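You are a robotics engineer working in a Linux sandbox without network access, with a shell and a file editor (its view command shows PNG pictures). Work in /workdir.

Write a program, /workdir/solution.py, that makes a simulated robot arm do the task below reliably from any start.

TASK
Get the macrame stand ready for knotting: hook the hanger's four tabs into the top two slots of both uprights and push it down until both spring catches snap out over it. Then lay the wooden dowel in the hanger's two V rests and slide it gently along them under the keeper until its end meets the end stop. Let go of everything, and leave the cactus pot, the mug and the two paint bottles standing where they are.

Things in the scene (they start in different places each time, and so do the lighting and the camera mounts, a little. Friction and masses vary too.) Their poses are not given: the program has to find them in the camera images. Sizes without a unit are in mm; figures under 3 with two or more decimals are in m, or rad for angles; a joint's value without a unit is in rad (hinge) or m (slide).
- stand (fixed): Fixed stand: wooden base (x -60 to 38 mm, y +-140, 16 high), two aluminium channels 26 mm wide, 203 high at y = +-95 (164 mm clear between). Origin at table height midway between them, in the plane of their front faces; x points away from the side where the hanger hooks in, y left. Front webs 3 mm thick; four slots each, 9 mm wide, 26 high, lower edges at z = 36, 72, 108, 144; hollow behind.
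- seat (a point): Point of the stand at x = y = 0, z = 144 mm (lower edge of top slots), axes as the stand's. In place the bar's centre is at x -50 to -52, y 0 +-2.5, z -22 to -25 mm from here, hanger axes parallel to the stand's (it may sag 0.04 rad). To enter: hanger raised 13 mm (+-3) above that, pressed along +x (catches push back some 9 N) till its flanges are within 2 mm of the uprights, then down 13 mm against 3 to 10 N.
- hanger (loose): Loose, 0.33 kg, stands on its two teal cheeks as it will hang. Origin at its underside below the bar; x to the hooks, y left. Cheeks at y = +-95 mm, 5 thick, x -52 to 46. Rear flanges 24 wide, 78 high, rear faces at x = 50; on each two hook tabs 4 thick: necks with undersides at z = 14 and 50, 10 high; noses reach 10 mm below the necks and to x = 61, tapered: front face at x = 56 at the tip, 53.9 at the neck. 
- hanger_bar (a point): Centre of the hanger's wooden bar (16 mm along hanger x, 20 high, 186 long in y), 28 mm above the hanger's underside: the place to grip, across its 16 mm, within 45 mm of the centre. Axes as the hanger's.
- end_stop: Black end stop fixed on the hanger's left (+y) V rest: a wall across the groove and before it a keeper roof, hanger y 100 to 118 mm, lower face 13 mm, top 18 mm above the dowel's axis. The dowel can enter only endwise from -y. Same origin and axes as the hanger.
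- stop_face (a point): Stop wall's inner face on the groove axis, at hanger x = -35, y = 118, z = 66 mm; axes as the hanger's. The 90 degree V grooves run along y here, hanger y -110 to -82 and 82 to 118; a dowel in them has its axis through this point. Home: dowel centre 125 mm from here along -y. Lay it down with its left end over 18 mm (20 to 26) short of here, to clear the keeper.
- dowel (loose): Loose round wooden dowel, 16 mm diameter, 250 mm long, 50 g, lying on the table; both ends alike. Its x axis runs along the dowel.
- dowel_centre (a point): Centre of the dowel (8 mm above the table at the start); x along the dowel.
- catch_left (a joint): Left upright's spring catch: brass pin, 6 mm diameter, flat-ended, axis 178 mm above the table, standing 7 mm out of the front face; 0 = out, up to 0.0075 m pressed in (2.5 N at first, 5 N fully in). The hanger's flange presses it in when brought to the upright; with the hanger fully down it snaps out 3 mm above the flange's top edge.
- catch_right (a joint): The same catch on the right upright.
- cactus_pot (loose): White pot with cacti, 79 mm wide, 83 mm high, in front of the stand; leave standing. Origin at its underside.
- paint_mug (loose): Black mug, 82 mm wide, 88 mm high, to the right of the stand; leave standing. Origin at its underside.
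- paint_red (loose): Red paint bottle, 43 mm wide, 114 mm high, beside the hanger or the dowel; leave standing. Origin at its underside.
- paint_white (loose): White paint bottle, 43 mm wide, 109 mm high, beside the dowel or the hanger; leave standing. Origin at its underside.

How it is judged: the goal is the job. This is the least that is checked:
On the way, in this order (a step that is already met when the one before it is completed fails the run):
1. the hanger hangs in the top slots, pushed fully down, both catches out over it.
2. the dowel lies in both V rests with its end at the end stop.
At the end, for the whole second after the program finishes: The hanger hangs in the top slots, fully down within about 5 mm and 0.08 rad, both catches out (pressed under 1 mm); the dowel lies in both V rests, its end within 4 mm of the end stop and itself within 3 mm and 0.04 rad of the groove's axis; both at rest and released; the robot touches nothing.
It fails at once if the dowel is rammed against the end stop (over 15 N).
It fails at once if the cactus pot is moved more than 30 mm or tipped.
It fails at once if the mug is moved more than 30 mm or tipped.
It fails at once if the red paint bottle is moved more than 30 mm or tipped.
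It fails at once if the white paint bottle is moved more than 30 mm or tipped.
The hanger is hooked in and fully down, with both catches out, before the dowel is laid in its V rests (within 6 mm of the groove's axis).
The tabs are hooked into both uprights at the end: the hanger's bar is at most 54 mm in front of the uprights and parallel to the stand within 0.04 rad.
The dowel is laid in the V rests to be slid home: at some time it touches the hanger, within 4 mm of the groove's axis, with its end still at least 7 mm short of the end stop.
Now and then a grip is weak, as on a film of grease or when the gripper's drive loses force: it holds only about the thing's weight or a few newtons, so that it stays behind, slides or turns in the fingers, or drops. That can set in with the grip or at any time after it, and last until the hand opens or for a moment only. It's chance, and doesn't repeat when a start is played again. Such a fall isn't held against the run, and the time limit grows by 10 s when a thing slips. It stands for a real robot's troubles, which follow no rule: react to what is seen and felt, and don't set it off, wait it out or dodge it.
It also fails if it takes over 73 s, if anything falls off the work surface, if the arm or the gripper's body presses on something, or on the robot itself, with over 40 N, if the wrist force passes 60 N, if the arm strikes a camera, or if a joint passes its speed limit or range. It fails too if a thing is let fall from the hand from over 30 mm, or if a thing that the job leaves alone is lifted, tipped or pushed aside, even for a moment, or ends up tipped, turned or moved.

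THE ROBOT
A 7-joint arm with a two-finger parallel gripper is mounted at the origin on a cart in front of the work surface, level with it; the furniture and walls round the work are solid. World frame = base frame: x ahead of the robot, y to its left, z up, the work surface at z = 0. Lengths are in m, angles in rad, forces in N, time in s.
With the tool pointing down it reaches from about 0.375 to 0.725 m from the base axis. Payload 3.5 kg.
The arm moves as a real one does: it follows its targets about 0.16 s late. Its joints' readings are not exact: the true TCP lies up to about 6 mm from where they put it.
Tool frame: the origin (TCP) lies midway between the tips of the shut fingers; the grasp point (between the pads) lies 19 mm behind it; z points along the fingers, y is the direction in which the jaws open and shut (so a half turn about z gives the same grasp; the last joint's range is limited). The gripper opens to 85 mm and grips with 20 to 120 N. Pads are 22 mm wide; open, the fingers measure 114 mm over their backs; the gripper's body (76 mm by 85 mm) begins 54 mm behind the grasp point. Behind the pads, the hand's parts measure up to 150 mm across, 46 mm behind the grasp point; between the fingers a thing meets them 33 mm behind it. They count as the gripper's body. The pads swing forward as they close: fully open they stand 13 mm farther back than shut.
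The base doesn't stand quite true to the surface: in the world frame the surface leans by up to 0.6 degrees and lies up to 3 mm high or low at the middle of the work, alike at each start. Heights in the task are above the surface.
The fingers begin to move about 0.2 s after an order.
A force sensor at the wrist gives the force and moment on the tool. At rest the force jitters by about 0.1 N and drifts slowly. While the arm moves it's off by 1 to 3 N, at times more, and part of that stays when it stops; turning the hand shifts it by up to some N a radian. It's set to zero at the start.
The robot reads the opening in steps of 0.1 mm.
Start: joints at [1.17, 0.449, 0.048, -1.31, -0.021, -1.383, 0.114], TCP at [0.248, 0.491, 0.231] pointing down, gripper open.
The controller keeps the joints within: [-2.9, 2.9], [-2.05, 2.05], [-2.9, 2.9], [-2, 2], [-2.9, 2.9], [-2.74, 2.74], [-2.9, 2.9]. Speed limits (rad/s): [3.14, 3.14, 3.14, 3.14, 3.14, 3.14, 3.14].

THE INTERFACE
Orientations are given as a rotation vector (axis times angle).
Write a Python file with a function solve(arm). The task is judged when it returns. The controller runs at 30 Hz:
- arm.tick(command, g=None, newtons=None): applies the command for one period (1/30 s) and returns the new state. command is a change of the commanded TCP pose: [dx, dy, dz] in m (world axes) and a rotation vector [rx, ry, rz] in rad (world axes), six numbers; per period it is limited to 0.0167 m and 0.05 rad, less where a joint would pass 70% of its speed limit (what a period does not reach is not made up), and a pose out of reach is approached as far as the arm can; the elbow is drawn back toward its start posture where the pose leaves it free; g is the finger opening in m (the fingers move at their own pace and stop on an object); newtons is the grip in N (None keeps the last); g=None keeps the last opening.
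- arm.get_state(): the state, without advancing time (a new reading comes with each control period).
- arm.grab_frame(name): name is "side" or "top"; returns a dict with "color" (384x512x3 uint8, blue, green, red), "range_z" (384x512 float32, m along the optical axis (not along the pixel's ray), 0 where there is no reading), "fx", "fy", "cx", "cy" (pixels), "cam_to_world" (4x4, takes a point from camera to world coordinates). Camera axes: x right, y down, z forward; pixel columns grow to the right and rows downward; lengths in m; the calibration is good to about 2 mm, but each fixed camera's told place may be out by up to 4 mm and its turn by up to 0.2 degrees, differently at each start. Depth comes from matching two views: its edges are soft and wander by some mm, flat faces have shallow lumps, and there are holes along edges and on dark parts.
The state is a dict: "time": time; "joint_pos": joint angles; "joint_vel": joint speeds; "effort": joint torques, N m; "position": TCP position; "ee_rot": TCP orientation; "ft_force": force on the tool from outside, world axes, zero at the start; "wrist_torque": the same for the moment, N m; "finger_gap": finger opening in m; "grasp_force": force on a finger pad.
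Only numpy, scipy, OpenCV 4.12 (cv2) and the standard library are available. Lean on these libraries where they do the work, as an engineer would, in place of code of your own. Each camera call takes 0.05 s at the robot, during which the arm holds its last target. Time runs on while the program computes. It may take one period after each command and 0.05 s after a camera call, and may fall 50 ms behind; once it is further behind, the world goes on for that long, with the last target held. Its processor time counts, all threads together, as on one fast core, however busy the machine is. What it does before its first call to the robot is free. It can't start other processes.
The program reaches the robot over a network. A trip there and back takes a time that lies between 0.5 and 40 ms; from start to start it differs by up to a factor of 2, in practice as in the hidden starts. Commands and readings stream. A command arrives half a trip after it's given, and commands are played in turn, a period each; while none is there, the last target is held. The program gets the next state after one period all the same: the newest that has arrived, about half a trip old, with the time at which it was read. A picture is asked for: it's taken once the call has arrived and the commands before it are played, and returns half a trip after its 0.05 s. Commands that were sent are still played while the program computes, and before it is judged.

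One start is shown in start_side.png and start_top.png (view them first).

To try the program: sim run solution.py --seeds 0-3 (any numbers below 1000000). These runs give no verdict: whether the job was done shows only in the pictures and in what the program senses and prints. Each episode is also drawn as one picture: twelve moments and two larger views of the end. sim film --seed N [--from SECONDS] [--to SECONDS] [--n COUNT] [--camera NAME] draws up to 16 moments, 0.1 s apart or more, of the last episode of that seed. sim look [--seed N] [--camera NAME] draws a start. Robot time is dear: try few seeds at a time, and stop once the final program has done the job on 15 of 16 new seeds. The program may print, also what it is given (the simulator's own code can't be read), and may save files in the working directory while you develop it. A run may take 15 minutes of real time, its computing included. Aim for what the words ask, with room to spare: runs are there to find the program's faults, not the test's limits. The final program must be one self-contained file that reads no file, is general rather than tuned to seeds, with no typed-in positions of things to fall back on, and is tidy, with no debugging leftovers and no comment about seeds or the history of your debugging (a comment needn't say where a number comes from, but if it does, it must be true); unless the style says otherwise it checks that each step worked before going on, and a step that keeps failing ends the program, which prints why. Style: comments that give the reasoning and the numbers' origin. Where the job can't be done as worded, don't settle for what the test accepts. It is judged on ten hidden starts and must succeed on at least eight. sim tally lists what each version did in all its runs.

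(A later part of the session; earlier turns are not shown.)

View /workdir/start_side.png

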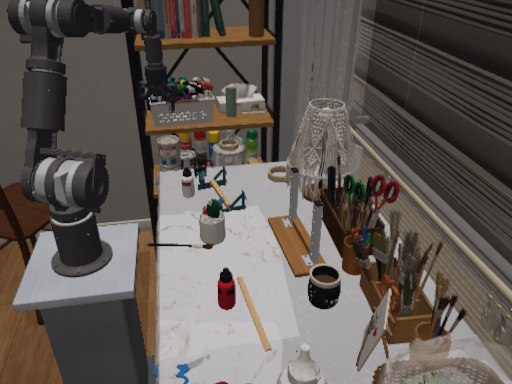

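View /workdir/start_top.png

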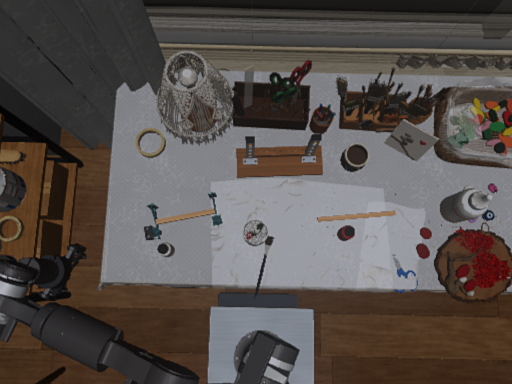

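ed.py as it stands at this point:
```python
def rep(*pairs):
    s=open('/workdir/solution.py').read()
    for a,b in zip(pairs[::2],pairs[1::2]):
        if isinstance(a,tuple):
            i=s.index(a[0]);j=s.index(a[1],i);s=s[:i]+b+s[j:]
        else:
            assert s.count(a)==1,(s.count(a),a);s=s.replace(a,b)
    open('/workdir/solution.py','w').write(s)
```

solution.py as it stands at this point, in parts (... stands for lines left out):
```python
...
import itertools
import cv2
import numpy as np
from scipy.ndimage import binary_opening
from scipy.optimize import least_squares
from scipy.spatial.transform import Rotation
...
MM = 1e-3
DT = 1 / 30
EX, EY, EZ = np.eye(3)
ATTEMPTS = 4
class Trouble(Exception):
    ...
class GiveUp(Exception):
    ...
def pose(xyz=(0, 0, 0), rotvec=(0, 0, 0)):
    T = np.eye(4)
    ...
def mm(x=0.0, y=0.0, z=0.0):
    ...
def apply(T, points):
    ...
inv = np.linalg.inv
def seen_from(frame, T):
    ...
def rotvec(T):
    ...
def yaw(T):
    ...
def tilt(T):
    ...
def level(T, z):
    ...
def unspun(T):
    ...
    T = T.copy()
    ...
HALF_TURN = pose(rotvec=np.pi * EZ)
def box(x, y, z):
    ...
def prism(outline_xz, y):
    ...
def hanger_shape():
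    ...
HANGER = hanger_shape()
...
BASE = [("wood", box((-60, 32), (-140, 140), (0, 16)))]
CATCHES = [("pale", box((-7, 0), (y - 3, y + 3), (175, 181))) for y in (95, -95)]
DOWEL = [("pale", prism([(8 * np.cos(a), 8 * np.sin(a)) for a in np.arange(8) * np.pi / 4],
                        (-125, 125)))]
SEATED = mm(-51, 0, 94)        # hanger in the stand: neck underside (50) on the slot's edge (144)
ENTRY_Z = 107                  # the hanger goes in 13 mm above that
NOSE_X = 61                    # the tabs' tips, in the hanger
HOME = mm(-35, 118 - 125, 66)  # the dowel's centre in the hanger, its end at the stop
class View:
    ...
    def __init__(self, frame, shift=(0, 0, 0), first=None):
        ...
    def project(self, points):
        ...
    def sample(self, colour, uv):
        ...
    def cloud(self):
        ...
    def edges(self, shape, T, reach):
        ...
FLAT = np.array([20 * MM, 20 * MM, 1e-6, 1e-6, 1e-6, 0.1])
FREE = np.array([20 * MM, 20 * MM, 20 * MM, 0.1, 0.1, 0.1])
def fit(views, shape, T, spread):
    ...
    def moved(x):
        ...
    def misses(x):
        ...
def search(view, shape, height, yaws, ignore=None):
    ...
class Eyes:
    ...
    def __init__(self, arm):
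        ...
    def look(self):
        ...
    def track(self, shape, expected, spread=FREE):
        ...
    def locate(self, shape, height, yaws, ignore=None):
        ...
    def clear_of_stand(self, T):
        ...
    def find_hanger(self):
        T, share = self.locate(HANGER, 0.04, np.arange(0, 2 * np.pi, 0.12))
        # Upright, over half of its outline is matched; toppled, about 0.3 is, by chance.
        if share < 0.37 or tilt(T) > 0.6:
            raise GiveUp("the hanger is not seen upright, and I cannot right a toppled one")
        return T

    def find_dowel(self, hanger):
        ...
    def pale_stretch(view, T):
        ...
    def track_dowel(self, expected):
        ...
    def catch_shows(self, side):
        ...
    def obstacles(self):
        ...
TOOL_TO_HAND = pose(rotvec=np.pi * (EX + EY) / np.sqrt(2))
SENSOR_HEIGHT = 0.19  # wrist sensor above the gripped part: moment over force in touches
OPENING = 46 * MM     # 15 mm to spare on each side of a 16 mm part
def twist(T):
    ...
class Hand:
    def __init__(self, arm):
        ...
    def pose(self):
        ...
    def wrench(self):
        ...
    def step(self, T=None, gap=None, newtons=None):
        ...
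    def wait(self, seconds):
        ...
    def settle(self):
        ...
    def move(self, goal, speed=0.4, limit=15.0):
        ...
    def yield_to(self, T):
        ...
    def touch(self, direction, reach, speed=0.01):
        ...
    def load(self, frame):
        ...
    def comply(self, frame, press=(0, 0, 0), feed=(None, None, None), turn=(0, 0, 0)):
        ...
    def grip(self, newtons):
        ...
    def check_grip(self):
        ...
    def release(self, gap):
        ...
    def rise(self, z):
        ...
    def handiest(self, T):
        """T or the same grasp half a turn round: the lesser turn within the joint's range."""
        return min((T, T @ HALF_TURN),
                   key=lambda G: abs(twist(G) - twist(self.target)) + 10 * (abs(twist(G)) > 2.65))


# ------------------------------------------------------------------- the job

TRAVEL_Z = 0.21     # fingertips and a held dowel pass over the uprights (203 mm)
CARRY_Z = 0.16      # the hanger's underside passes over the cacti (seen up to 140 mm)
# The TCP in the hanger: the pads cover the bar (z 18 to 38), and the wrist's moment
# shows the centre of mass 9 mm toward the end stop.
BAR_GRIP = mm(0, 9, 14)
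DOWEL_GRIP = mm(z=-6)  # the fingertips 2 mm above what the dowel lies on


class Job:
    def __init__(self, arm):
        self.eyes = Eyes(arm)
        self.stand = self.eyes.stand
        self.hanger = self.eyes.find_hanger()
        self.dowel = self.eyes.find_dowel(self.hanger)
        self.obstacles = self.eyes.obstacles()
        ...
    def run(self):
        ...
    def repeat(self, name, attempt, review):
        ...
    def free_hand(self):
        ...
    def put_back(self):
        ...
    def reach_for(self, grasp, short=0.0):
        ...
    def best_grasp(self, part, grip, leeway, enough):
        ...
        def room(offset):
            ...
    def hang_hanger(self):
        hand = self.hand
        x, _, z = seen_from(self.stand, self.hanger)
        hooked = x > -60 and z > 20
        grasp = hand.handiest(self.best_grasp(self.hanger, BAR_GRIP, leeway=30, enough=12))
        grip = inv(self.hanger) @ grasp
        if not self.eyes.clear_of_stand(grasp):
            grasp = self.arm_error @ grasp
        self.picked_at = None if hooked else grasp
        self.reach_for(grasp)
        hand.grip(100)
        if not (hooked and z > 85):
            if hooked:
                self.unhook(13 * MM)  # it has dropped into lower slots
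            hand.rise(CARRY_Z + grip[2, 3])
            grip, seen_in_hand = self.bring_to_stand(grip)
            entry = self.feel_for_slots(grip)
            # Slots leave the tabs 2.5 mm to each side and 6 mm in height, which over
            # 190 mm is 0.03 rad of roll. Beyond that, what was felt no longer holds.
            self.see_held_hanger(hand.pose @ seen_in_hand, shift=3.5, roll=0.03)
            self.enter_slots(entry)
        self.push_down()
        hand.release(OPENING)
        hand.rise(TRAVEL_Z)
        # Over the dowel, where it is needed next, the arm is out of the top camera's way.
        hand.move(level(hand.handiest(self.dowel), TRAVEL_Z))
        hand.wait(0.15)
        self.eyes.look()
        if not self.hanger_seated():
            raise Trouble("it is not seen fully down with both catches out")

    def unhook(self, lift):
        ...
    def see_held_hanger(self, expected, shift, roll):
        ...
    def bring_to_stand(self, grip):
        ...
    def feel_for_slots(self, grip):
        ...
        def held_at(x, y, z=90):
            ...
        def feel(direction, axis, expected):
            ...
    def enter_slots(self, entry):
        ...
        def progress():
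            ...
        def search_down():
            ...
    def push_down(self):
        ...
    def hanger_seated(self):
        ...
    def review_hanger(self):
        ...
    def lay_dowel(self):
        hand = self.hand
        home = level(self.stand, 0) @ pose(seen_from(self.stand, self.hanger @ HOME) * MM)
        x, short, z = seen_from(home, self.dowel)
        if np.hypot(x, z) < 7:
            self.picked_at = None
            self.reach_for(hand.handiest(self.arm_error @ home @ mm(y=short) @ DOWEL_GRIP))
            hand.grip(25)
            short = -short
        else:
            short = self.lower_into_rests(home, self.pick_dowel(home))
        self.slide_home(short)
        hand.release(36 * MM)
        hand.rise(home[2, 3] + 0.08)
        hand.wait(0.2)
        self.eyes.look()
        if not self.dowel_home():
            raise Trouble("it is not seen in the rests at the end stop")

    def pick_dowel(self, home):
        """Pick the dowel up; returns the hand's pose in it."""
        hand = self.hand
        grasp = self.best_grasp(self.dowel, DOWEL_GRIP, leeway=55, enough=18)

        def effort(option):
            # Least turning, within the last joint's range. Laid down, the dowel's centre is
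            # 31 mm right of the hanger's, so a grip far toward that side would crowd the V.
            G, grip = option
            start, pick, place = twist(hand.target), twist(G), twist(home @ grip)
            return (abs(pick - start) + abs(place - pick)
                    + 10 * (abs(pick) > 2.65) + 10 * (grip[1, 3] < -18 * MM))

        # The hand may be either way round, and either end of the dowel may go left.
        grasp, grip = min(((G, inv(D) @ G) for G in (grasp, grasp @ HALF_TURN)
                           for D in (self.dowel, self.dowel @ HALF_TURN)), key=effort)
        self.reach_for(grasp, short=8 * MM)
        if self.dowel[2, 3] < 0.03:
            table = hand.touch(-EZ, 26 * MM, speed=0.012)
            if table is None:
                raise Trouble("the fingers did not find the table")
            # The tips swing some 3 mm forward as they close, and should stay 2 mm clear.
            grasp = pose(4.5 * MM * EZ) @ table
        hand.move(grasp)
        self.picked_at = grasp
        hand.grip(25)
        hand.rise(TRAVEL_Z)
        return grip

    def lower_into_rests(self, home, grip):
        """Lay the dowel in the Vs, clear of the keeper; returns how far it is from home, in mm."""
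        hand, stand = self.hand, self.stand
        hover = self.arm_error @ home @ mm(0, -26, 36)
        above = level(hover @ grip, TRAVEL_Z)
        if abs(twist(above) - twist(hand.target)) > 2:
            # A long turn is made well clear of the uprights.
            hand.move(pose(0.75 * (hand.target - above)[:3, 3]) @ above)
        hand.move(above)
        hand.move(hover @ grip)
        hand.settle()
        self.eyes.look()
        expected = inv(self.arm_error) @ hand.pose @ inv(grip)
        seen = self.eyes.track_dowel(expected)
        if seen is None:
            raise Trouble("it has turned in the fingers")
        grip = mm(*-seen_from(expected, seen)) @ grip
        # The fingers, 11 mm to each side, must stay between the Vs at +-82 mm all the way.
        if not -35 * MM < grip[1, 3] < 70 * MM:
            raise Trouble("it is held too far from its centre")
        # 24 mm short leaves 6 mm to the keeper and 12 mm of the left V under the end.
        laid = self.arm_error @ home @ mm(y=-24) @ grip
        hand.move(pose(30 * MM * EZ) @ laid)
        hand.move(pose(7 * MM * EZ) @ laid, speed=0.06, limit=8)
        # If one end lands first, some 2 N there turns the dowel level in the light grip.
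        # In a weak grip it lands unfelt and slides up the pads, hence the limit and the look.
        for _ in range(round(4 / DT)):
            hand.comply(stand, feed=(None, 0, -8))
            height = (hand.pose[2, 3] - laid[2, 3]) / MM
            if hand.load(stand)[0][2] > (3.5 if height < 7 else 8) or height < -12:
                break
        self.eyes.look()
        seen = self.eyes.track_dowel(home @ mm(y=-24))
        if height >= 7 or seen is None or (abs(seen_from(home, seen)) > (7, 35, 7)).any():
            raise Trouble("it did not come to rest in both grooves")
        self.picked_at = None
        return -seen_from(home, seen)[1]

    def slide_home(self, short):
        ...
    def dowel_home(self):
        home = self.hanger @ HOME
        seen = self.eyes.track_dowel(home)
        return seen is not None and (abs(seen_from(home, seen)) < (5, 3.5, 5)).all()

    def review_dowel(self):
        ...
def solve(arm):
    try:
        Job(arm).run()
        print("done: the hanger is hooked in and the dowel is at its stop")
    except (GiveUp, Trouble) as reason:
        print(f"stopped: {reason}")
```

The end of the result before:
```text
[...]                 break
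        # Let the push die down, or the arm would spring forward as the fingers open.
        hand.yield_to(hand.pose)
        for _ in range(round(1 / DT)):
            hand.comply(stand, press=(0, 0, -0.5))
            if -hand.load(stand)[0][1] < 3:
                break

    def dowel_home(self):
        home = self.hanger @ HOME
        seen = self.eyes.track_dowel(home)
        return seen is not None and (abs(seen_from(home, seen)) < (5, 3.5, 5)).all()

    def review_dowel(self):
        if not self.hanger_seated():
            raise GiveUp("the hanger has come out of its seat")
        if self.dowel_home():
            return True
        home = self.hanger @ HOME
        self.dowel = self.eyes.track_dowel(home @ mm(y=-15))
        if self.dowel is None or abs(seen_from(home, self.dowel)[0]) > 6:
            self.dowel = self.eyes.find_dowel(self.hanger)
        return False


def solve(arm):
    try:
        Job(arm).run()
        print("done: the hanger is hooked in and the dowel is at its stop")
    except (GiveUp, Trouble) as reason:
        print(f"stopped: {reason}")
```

```bash
cd /workdir; python3 - <<'E'
from ed import rep
rep('TRAVEL_Z = 0.21 ','TRAVEL_Z = 0.22 ',
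'''        return seen is not None and (abs(seen_from(home, seen)) < (5, 3.5, 5)).all()
''','''        if seen is None:
            return False
        # It may seem to be past the stop: the push can shift the hanger in its 5 mm of play.
        across, along, _ = seen_from(home, seen)
        return abs(across) < 5 and -2.5 < along < 6
''',
'"the hanger is not seen upright, and I cannot right a toppled one"','"the hanger is not seen upright, and a toppled one cannot be gripped for hooking in"',
'''            self.reach_for(hand.handiest(self.arm_error @ home @ mm(y=short) @ DOWEL_GRIP))
            hand.grip(25)
            short = -short
''','''            self.reach_for(hand.handiest(self.arm_error @ home @ mm(y=along) @ DOWEL_GRIP))
            hand.grip(DOWEL_NEWTONS)
            short = -along
''','''        x, short, z = seen_from(home, self.dowel)
        if np.hypot(x, z) < 7:
''','''        across, along, above = seen_from(home, self.dowel)
        if np.hypot(across, above) < 7:  # left in the rests by an earlier try
''','hand.grip(25)','hand.grip(DOWEL_NEWTONS)','hand.grip(100)','hand.grip(BAR_NEWTONS)',
'''above what the dowel lies on
''','''above what the dowel lies on
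BAR_NEWTONS = 100      # firm, as the catches push back well above the bar and would tip it
DOWEL_NEWTONS = 25     # light, so that the V rests can turn it level
''',
'''        hooked = x > -60 and z > 20
''','''        hooked = x > -60 and z > 20  # left hanging, but not seated, by an earlier try
''',
'except (GiveUp, Trouble) as reason','except GiveUp as reason')
E
sed -n 290,590p solution.py; python3 -m pyflakes solution.py; awk 'length>112' solution.py
```

```text
        if abs(T[2, 3] - rest) < 6 * MM and abs(T[2, 1]) < 0.04 and share > 0.45:
            return flat, share
        return T, both

    def clear_of_stand(self, T):
        x, y, _ = seen_from(self.stand, T)
        return x < -130 or abs(y) > 250

    def find_hanger(self):
        T, share = self.locate(HANGER, 0.04, np.arange(0, 2 * np.pi, 0.12))
        # Upright, over half of its outline is matched; toppled, about 0.3 is, by chance.
        if share < 0.37 or tilt(T) > 0.6:
            raise GiveUp("the hanger is not seen upright, and a toppled one cannot be gripped for hooking in")
        return T

    def find_dowel(self, hanger):
        # The hanger's bar looks much like the dowel, so its place is left out.
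        T, share = self.locate(DOWEL, 0, np.arange(0, np.pi, 0.06), ignore=hanger)
        if share < 0.5 or abs(T[2, 1]) > 0.5:
            raise GiveUp("the dowel is not to be seen lying where it can be gripped")
        T = unspun(T)
        # A fold of cloth may hide one end, and the fit may have taken its edge for the end.
        # The true end is the one with the lower ground beyond it.
        shown = self.pale_stretch(self.top, T)
        if len(shown) and np.ptp(shown) < 240:
            ground = apply(inv(T), self.top.cloud()) / MM
            ground = ground[abs(ground[:, 0]) < 20]
            right, left = (np.median(np.r_[ground[abs(ground[:, 1] - y) < 12, 2], 0])
                           for y in (shown[0] - 15, shown[-1] + 15))
            T = T @ mm(y=shown[0] + 125 if right < left else shown[-1] - 125)
        return T

    @staticmethod
    def pale_stretch(view, T):
        """Where along a dowel at T (y, in mm) a view shows 20 mm or more of unbroken pale wood."""
        y = np.arange(-200, 200, 0.5)
        ridge = apply(T, np.c_[0 * y, y, 0 * y + 6] * MM)
        pale = view.sample("pale", view.project(ridge)[None])[0] > 0.5
        return y[binary_opening(pale, np.ones(40))]

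    def track_dowel(self, expected):
        """The dowel at the stand, level at about the expected height, or None if it is not so.

        It points at the side camera there, which leaves its height all but unseen, and
        the arm hides its left end. So the right end places it, as the top view has it.
        """
        T, share = self.track(DOWEL, level(expected, expected[2, 3]), FLAT)
        top, side = self.pale_stretch(self.top, T), self.pale_stretch(self.side, T)
        # From the side, an end that is 18 mm too high seems to stop 30 mm early. Seeming
        # to reach too far proves nothing: the hanger's bar can lie right behind it.
        if share < 0.2 or not len(top) or not len(side) or side[0] > top[0] + 30:
            return None
        return T @ mm(y=top[0] + 125)

    def catch_shows(self, side):
        """How much brass is seen where a catch stands out; a flange over it hides it."""
        spots = np.mgrid[-7:0:1.0, side * 95 - 5:side * 95 + 5.1:1.0, 180:181].reshape(3, -1).T
        return self.top.sample("pale", self.top.project(apply(self.stand, spots * MM))[None]).max()

    def obstacles(self):
        """Points on whatever stands high enough to meet the hand's knuckles or body."""
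        points = np.vstack([self.top.cloud(), self.side.cloud()])
        return points[(points[:, 2] > 0.05) & (points[:, 2] < 0.22)]


# -------------------------------------------------------------------- motion

TOOL_TO_HAND = pose(rotvec=np.pi * (EX + EY) / np.sqrt(2))
SENSOR_HEIGHT = 0.19  # wrist sensor above the gripped part: moment over force in touches
OPENING = 46 * MM     # 15 mm to spare on each side of a 16 mm part


def twist(T):
    """Roughly the last joint's angle (sign apart) with the hand pointing down at T."""
    return (yaw(T) - np.arctan2(T[1, 3], T[0, 3]) + 1.5 * np.pi) % (2 * np.pi) - np.pi


class Hand:
    def __init__(self, arm):
        self.arm = arm
        self.state = arm.get_state()
        self.target = self.pose
        self.holding = 0  # the grip on a held part, in N
        self.zero = np.zeros(6)

    @property
    def pose(self):
        return pose(self.state["position"], self.state["ee_rot"]) @ TOOL_TO_HAND

    @property
    def wrench(self):
        return np.r_[self.state["ft_force"], self.state["wrist_torque"]] - self.zero

    def step(self, T=None, gap=None, newtons=None):
        T = self.target if T is None else T
        change = np.r_[T[:3, 3] - self.target[:3, 3], rotvec(T @ inv(self.target))]
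        self.state = self.arm.tick(change, gap, newtons)
        self.target = T
        # Bar and dowel are both 16 mm across.
        if self.holding and self.state["finger_gap"] < 9 * MM:
            self.holding = 0
            raise Trouble("it has slipped out of the fingers")

    def wait(self, seconds):
        for _ in range(round(seconds / DT)):
            self.step()

    def settle(self):
        """Come to rest in free air, zero the force, and take up any drift of the target."""
        self.wait(0.3)
        readings = []
        for _ in range(4):
            self.step()
            readings.append(self.wrench)
        self.zero += np.mean(readings, axis=0)
        self.target = self.pose

    def move(self, goal, speed=0.4, limit=15.0):
        """Go straight to `goal`, turning the way the last joint allows; stop on a bump."""
        start = self.target
        a, b = (Rotation.from_matrix(T[:3, :3]).as_euler("ZYX") for T in (start, goal))
        swing = np.arctan2(goal[1, 3], goal[0, 3]) - np.arctan2(start[1, 3], start[0, 3])
        turn = np.r_[twist(goal) - twist(start) + swing, (b - a)[1:]]
        shift = goal[:3, 3] - start[:3, 3]
        distance, angle = np.linalg.norm(shift), np.linalg.norm(turn)
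        # A smoothstep peaks at 1.5 times its mean speed and at 6 d / t^2 acceleration.
        seconds = max(1.5 * distance / speed, np.sqrt(6 * distance / 1.2),
                      1.5 * angle / 1.3, np.sqrt(6 * angle / 6.0))
        resisted = 0
        for u in np.linspace(0, 1, int(seconds / DT) + 3)[1:]:
            u = u * u * (3 - 2 * u)
            self.step(pose(start[:3, 3] + u * shift, Rotation.from_euler("ZYX", a + u * turn).as_rotvec()))
            # A single high reading can be the sensor's; a force from behind is being left.
            force = self.wrench[:3]
            resisted = resisted + 1 if np.linalg.norm(force) > limit and force @ shift <= 0 else 0
            if resisted > 1:
                self.yield_to(self.pose)
                raise Trouble("bumped into something")

    def yield_to(self, T):
        """Draw the target, which runs ahead of the arm, back to T's position at once."""
        while (distance := np.linalg.norm(shift := T[:3, 3] - self.target[:3, 3])) > 1e-6:
            self.step(pose(shift * min(1, 0.012 / distance)) @ self.target)

    def touch(self, direction, reach, speed=0.01):
        """Creep along `direction`; the pose at which contact began, or None.

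        2 N marks the onset and 4 N confirms it, which is above the sensor's error at this pace.
        """
        onset = self.pose
        for _ in range(int(reach / speed / DT)):
            self.step(pose(direction * speed * DT) @ self.target)
            push = -self.wrench[:3] @ direction
            if push < 2:
                onset = self.pose
            elif push > 4:
                self.yield_to(pose(-direction * MM) @ onset)
                return onset
        return None

    def load(self, frame):
        """Force, and moment about the gripped part, in the axes of `frame`."""
        force, moment = self.wrench.reshape(2, 3) @ frame[:3, :3]
        return force, moment + np.cross(SENSOR_HEIGHT * EZ, force)

    def comply(self, frame, press=(0, 0, 0), feed=(None, None, None), turn=(0, 0, 0)):
        """One period of force control along the axes of `frame`.

        An axis moves at its `feed` (mm/s) or, if that is None, seeks its `press` (N).
        Axes marked in `turn` give way to moments. With contacts of some 5 N/mm and
        150 Nm/rad, the gains make time constants of twice the arm's lag or more.
        """
        force, moment = self.load(frame)
        velocity = [0.6 * (p + f) if v is None else v for p, f, v in zip(press, force, feed)]
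        spin = 0.015 * moment * turn
        T = pose(rotvec=frame[:3, :3] @ spin * DT) @ self.target
        T[:3, 3] = self.target[:3, 3] + frame[:3, :3] @ velocity * MM * DT
        self.step(T)

    def grip(self, newtons):
        """Close lightly, letting the hand centre itself on the part, then tighten."""
        for _ in range(2):
            self.step(gap=0.0, newtons=20)
            for _ in range(20):
                self.comply(self.target, feed=(None, 0, 0))
            self.step(newtons=newtons)
            self.wait(0.3)
            if self.state["grasp_force"] > newtons / 2 and 11 * MM < self.state["finger_gap"] < 21 * MM:
                self.holding = newtons
                return
            self.release(OPENING)
        raise Trouble("the fingers did not close firmly on 16 mm")

    def check_grip(self):
        if self.state["grasp_force"] < self.holding / 2:
            raise Trouble("the grip has lost its force")

    def release(self, gap):
        self.holding = 0
        self.step(gap=gap)
        self.wait(0.55)

    def rise(self, z):
        self.move(pose(EZ * max(0, z - self.target[2, 3])) @ self.target, limit=25)

    def handiest(self, T):
        """T or the same grasp half a turn round: the lesser turn within the joint's range."""
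        return min((T, T @ HALF_TURN),
                   key=lambda G: abs(twist(G) - twist(self.target)) + 10 * (abs(twist(G)) > 2.65))


# ------------------------------------------------------------------- the job

TRAVEL_Z = 0.22     # fingertips and a held dowel pass over the uprights (203 mm)
CARRY_Z = 0.16      # the hanger's underside passes over the cacti (seen up to 140 mm)
# The TCP in the hanger: the pads cover the bar (z 18 to 38), and the wrist's moment
# shows the centre of mass 9 mm toward the end stop.
BAR_GRIP = mm(0, 9, 14)
DOWEL_GRIP = mm(z=-6)  # the fingertips 2 mm above what the dowel lies on
BAR_NEWTONS = 100      # firm, as the catches push back well above the bar and would tip it
DOWEL_NEWTONS = 25     # light, so that the V rests can turn it level


class Job:
    def __init__(self, arm):
        self.eyes = Eyes(arm)
        self.stand = self.eyes.stand
        self.hanger = self.eyes.find_hanger()
        self.dowel = self.eyes.find_dowel(self.hanger)
        self.obstacles = self.eyes.obstacles()
        self.hand = Hand(arm)
        self.hand.step(gap=OPENING)
        self.lookout = self.hand.pose  # at the start the arm hides nothing from either camera
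        self.arm_error = np.eye(4)     # takes a pose as seen to the arm's readings, at the stand
        self.picked_at = None          # where the held part can be put back, if it should be
        self.hanger_held = True

    def run(self):
        self.repeat("hooking in the hanger", self.hang_hanger, self.review_hanger)
        self.hanger_held = False
        self.repeat("laying in the dowel", self.lay_dowel, self.review_dowel)

    def repeat(self, name, attempt, review):
        """Try a step; after trouble, free the hand and see from afar how things stand."""
        for tried in range(ATTEMPTS):
            try:
                if tried:
                    self.free_hand()
                    self.hand.move(self.lookout, speed=0.46)
                    self.hand.settle()
                    self.eyes.look()
                    self.obstacles = self.eyes.obstacles()
                    if review():
                        return
                return attempt()
            except Trouble as trouble:
                print(f"{name}: {trouble}")
        raise GiveUp(f"{name} failed {ATTEMPTS} times")

    def free_hand(self):
        """Open the hand over the spot a part came from, and lift it clear."""
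        hand = self.hand
        if hand.holding and self.picked_at is not None:
            try:
                self.put_back()
            except Trouble as trouble:
                print(f"putting it back: {trouble}")
        hand.release(OPENING)
        hand.rise(TRAVEL_Z)

    def put_back(self):
        hand, spot = self.hand, self.picked_at
        if np.linalg.norm((hand.target - spot)[:2, 3]) > 0.03:
            if self.hanger_held and not self.eyes.clear_of_stand(hand.target):
                hand.move(pose(-0.025 * self.stand[:3, 0]) @ hand.target, limit=30)
            hand.rise(CARRY_Z + spot[2, 3] if self.hanger_held else TRAVEL_Z)
            hand.move(level(spot, hand.target[2, 3]))
        # It may hang askew and meet the table early; pressing on turns it flat.
        while (height := hand.target[2, 3] - spot[2, 3]) > 2 * MM and hand.wrench[2] < 15:
            fast = height > 0.04 and hand.wrench[2] < 3
            hand.step(pose(-EZ * (0.12 if fast else 0.025) * DT) @ hand.target)
        if hand.wrench[2] >= 15:
            hand.yield_to(hand.pose)

    def reach_for(self, grasp, short=0.0):
        """Bring the open fingers straight down to `short` m above a grasp."""
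        hand = self.hand
        hand.rise(TRAVEL_Z)
        hand.move(level(grasp, hand.target[2, 3]), speed=0.46)
        hand.move(grasp @ pose(EZ * (short + 0.025)), speed=0.3)
        hand.settle()
        hand.move(grasp @ pose(EZ * short), speed=0.08)

    def best_grasp(self, part, grip, leeway, enough):
        """The grasp near `grip`, up to `leeway` mm along the part, with `enough` mm around the hand."""
        def room(offset):
            p = abs(apply(inv(part @ grip @ mm(y=offset)), near)[:, :2]) / MM
            # Signed gaps to the knuckles (150 mm across the jaws) and the body (85 mm).
            gaps = np.minimum(*(np.linalg.norm(d.clip(0), axis=1) + d.max(1).clip(None, 0)
                                for d in (p - (75, 22), p - (43, 43))))
            return np.sort(np.r_[gaps, [np.inf] * 5])[4]  # a few stray points don't count
```

```bash
cd /workdir; python3 - <<'E'
from ed import rep
rep('''        2 N marks the onset and 4 N confirms it, which is above the sensor's error at this pace.
        """
        onset = self.pose
''','''        2 N marks the onset, and 4 N twice running tells it from the sensor's errors.
        """
        onset, push = self.pose, 0
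''','''            push = -self.wrench[:3] @ direction
''','''            before, push = push, -self.wrench[:3] @ direction
''','elif push > 4:','elif min(before, push) > 4:',
'TRAVEL_Z = 0.22     #','TRAVEL_Z = 0.22  #','CARRY_Z = 0.16      #','CARRY_Z = 0.16   #',
'        self.hanger_held = True','        self.on_hanger = True          # the job is still at its first step',
'self.hanger_held = False','self.on_hanger = False','if self.hanger_held and','if self.on_hanger and','if self.hanger_held else','if self.on_hanger else')
E
sim run solution.py --seeds 100-107
```

```text
seed 100: ran (42.89 s, 0.42 s of it while the program computed)
  peaks (forces smoothed over 0.04 s; joint_speed as a share of its limit): {'wrist_N': 28.12, 'joint_speed': 0.43}
  printed:
    done: the hanger is hooked in and the dowel is at its stop
seed 101: ran (43.23 s, 0.3 s of it while the program computed)
  peaks (forces smoothed over 0.04 s; joint_speed as a share of its limit): {'wrist_N': 28.25, 'joint_speed': 0.53}
  printed:
    done: the hanger is hooked in and the dowel is at its stop
seed 102: ran (42.59 s, 0.52 s of it while the program computed)
  peaks (forces smoothed over 0.04 s; joint_speed as a share of its limit): {'wrist_N': 27.98, 'joint_speed': 0.32}
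  printed:
    done: the hanger is hooked in and the dowel is at its stop
seed 103: ran (47.21 s, 0.68 s of it while the program computed)
  peaks (forces smoothed over 0.04 s; joint_speed as a share of its limit): {'wrist_N': 27.77, 'joint_speed': 0.42}
  printed:
    done: the hanger is hooked in and the dowel is at its stop
seed 104: ran (44.13 s, 0.46 s of it while the program computed)
  peaks (forces smoothed over 0.04 s; joint_speed as a share of its limit): {'wrist_N': 26.58, 'joint_speed': 0.4}
  printed:
    done: the hanger is hooked in and the dowel is at its stop
seed 105: ran (43.79 s, 0.53 s of it while the program computed)
  peaks (forces smoothed over 0.04 s; joint_speed as a share of its limit): {'wrist_N': 26.85, 'joint_speed': 0.32}
  printed:
    done: the hanger is hooked in and the dowel is at its stop
seed 106: ran (43.12 s, 0.47 s of it while the program computed)
  peaks (forces smoothed over 0.04 s; joint_speed as a share of its limit): {'wrist_N': 27.7, 'joint_speed': 0.3}
  printed:
    done: the hanger is hooked in and the dowel is at its stop
seed 107: ran (46.28 s, 0.49 s of it while the program computed)
  peaks (forces smoothed over 0.04 s; joint_speed as a share of its limit): {'wrist_N': 28.45, 'joint_speed': 0.58}
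  printed:
    done: the hanger is hooked in and the dowel is at its stop
seed 100 drawn, picture: /workdir/pics/film_57_100.png
seed 101 drawn, picture: /workdir/pics/film_57_101.png
seed 102 drawn, picture: /workdir/pics/film_57_102.png
seed 103 drawn, picture: /workdir/pics/film_57_103.png
seed 104 drawn, picture: /workdir/pics/film_57_104.png
seed 105 drawn, picture: /workdir/pics/film_57_105.png
seed 106 drawn, picture: /workdir/pics/film_57_106.png
seed 107 drawn, picture: /workdir/pics/film_57_107.png
8 run
```

```bash
cd /workdir; sim run solution.py --seeds 108-115 | grep -v drawn; python3 - <<'E'
import cv2,glob,numpy as np
ims=[]
for s in range(100,116):
    im=cv2.imread(glob.glob(f'pics/film_*_{s}.png')[0]);ims.append(cv2.resize(im[825:1065,790:1050],None,fx=1.8,fy=1.8,interpolation=cv2.INTER_CUBIC))
    cv2.putText(ims[-1],str(s),(5,20),0,.7,(0,255,255),2)
cv2.imwrite('v/o.png',np.vstack([np.hstack(ims[i:i+4]) for i in range(0,16,4)]))
E
sim tally
```

View /workdir/v/o.png

```text
seed 108: ran (45.46 s, 0.58 s of it while the program computed)
  peaks (forces smoothed over 0.04 s; joint_speed as a share of its limit): {'wrist_N': 28.99, 'joint_speed': 0.26}
  printed:
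    done: the hanger is hooked in and the dowel is at its stop
seed 109: ran (45.5 s, 0.46 s of it while the program computed)
  peaks (forces smoothed over 0.04 s; joint_speed as a share of its limit): {'wrist_N': 26.75, 'joint_speed': 0.43}
  printed:
    done: the hanger is hooked in and the dowel is at its stop
seed 110: ran (45.08 s, 0.36 s of it while the program computed)
  peaks (forces smoothed over 0.04 s; joint_speed as a share of its limit): {'wrist_N': 28.38, 'joint_speed': 0.25}
  printed:
    done: the hanger is hooked in and the dowel is at its stop
seed 111: ran (43.39 s, 0.49 s of it while the program computed)
  peaks (forces smoothed over 0.04 s; joint_speed as a share of its limit): {'wrist_N': 29.19, 'joint_speed': 0.37}
  printed:
    done: the hanger is hooked in and the dowel is at its stop
seed 112: ran (44.86 s, 0.53 s of it while the program computed)
  peaks (forces smoothed over 0.04 s; joint_speed as a share of its limit): {'wrist_N': 28.04, 'joint_speed': 0.58}
  printed:
    done: the hanger is hooked in and the dowel is at its stop
seed 113: ran (42.85 s, 0.47 s of it while the program computed)
  peaks (forces smoothed over 0.04 s; joint_speed as a share of its limit): {'wrist_N': 29.62, 'joint_speed': 0.5}
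  printed:
    done: the hanger is hooked in and the dowel is at its stop
seed 114: ran (43.28 s, 0.48 s of it while the program computed)
  peaks (forces smoothed over 0.04 s; joint_speed as a share of its limit): {'wrist_N': 27.27, 'joint_speed': 0.29}
  printed:
    done: the hanger is hooked in and the dowel is at its stop
seed 115: ran (43.11 s, 0.54 s of it while the program computed)
  peaks (forces smoothed over 0.04 s; joint_speed as a share of its limit): {'wrist_N': 29.46, 'joint_speed': 0.46}
  printed:
    done: the hanger is hooked in and the dowel is at its stop
8 run
versions 1-5: 22 runs
version 6, dev.py: 10 runs, on seeds 8-17; peak wrist force 30 N, highest fall 6 mm, largest shift of a thing to be left alone 0 mm
version 7, dev.py: 8 runs, on seeds 12,15,18-23; peak wrist force 32 N, highest fall 0 mm, largest shift of a thing to be left alone 0 mm
version 8, inj.py: 1 runs, on seeds 19; peak wrist force 43 N, highest fall 122 mm, largest shift of a thing to be left alone 22 mm
version 9, inj.py: 1 runs, on seeds 22; peak wrist force 10 N, highest fall 58 mm, largest shift of a thing to be left alone 0 mm
version 10, inj.py: 1 runs, on seeds 23; peak wrist force 29 N, highest fall 144 mm, largest shift of a thing to be left alone 0 mm
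version 11, inj.py: 1 runs, on seeds 15; peak wrist force 28 N, highest fall 18 mm, largest shift of a thing to be left alone 0 mm
version 12, inj.py: 1 runs, on seeds 16; peak wrist force 12 N, highest fall 42 mm, largest shift of a thing to be left alone 0 mm
version 13, inj.py: 1 runs, on seeds 11; peak wrist force 27 N, highest fall 107 mm, largest shift of a thing to be left alone 1 mm
version 14, inj.py: 1 runs, on seeds 13; peak wrist force 37 N, highest fall 7 mm, largest shift of a thing to be left alone 0 mm
version 15, inj.py: 1 runs, on seeds 14; peak wrist force 9 N, highest fall 13 mm, largest shift of a thing to be left alone 0 mm
version 16, inj.py: 1 runs, on seeds 13; peak wrist force 37 N, highest fall 0 mm, largest shift of a thing to be left alone 0 mm
version 17, solution.py as it stands: 16 runs, on seeds 100-115; peak wrist force 30 N, highest fall 1 mm, largest shift of a thing to be left alone 0 mm
```

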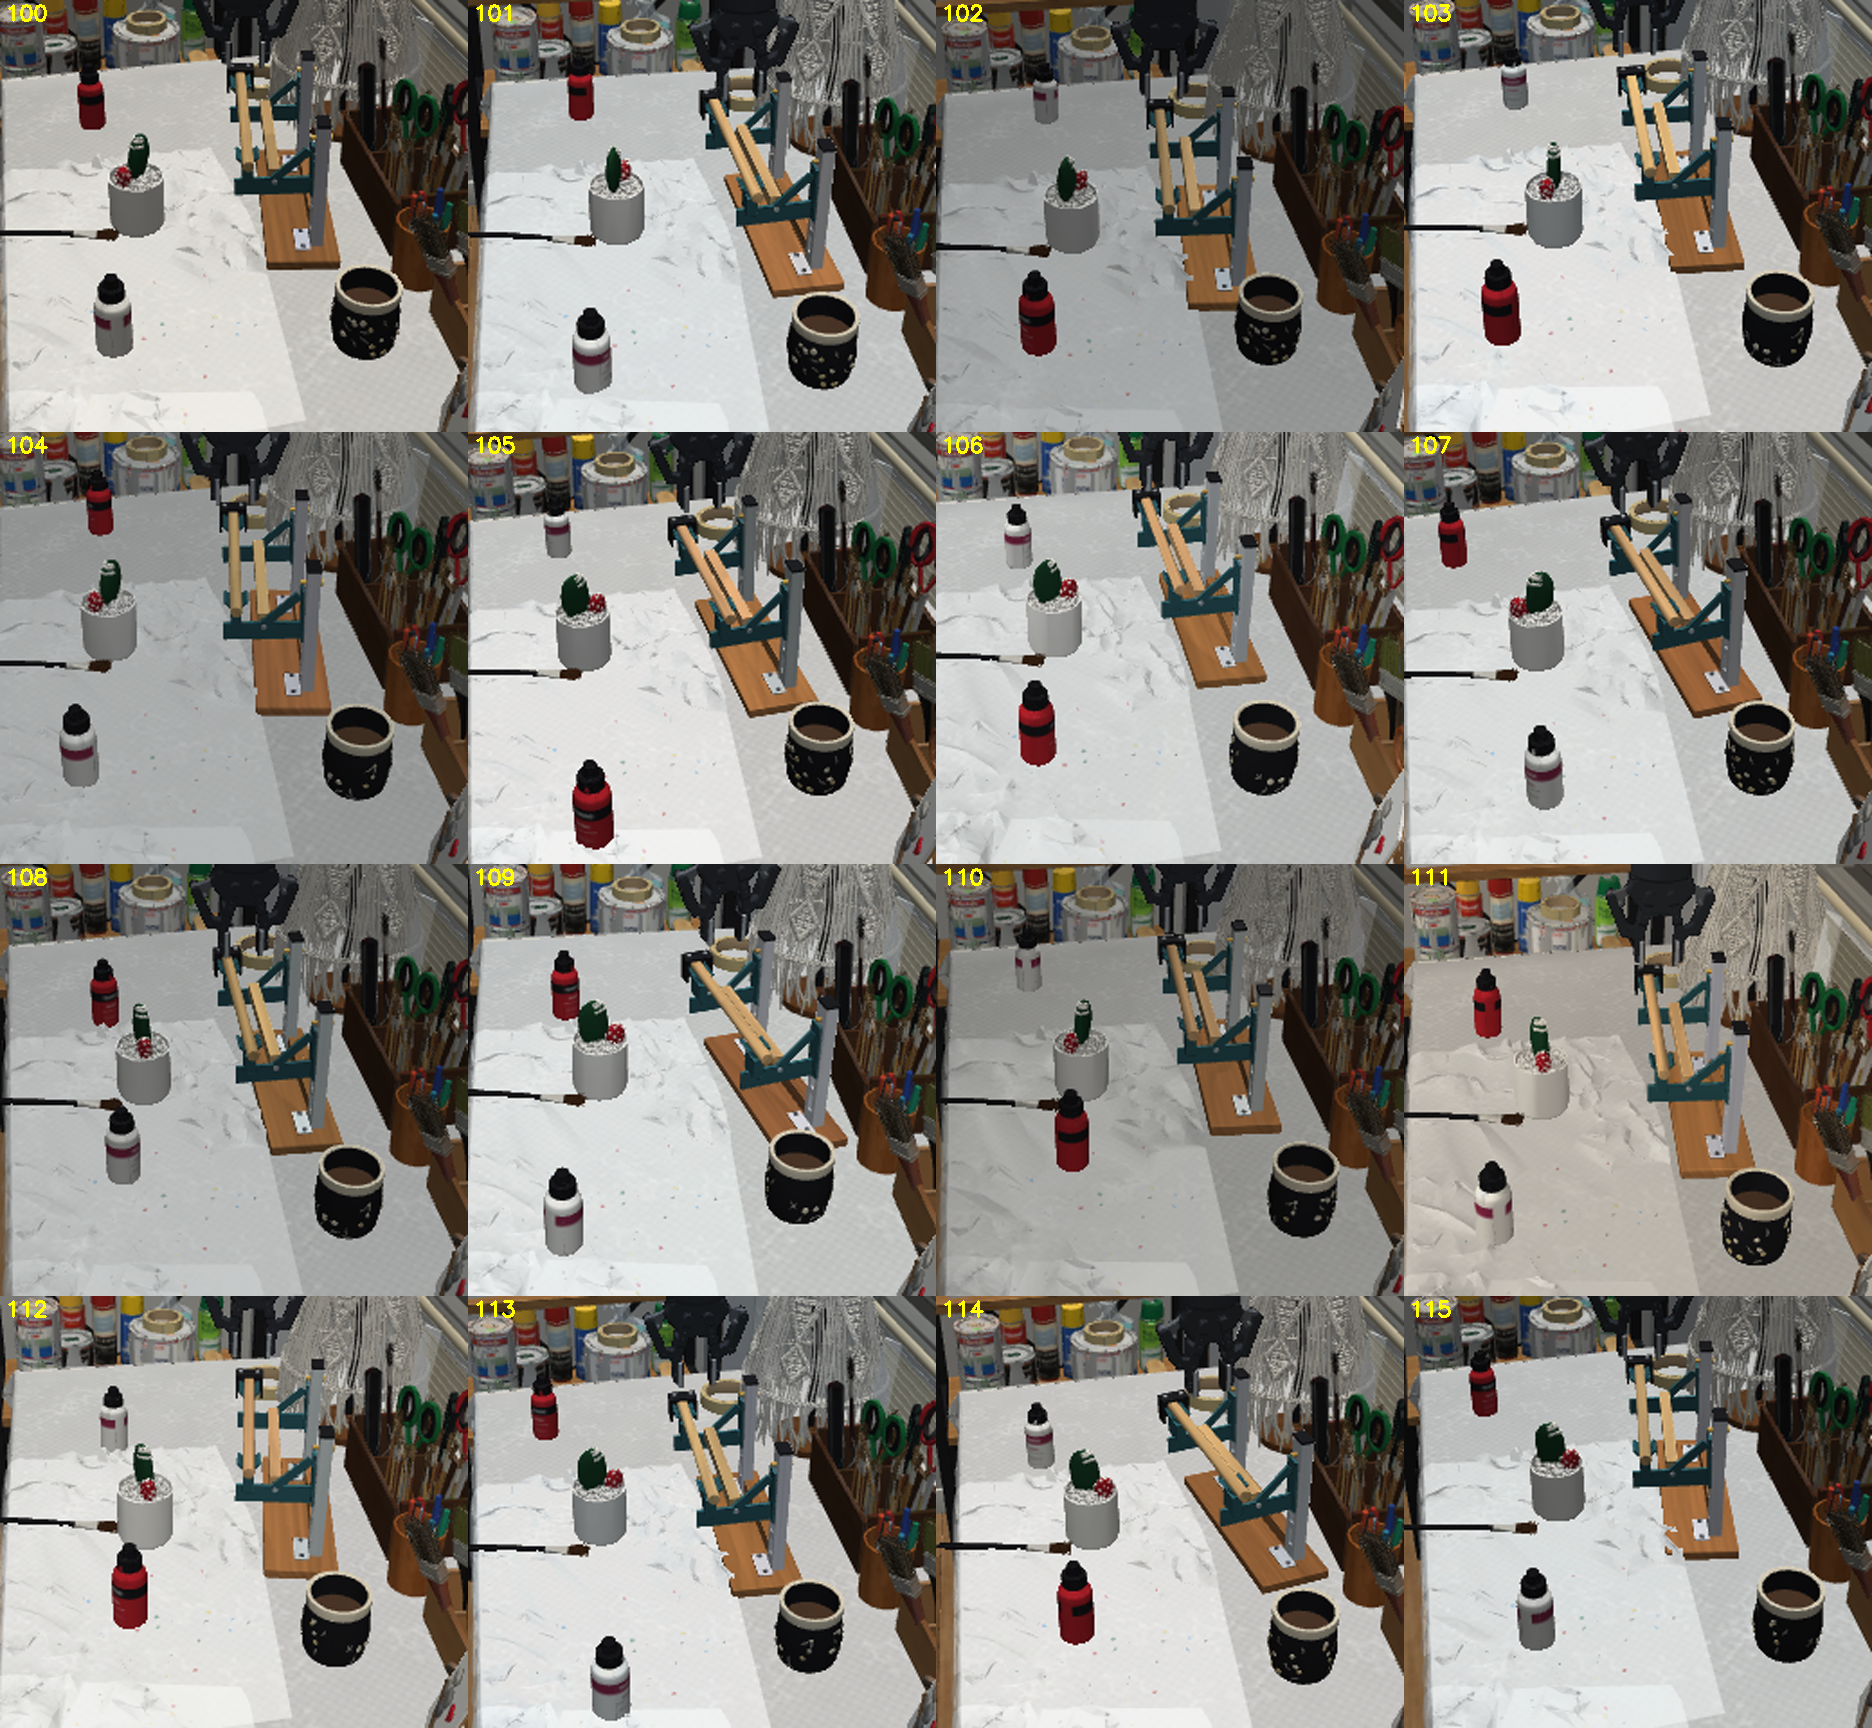

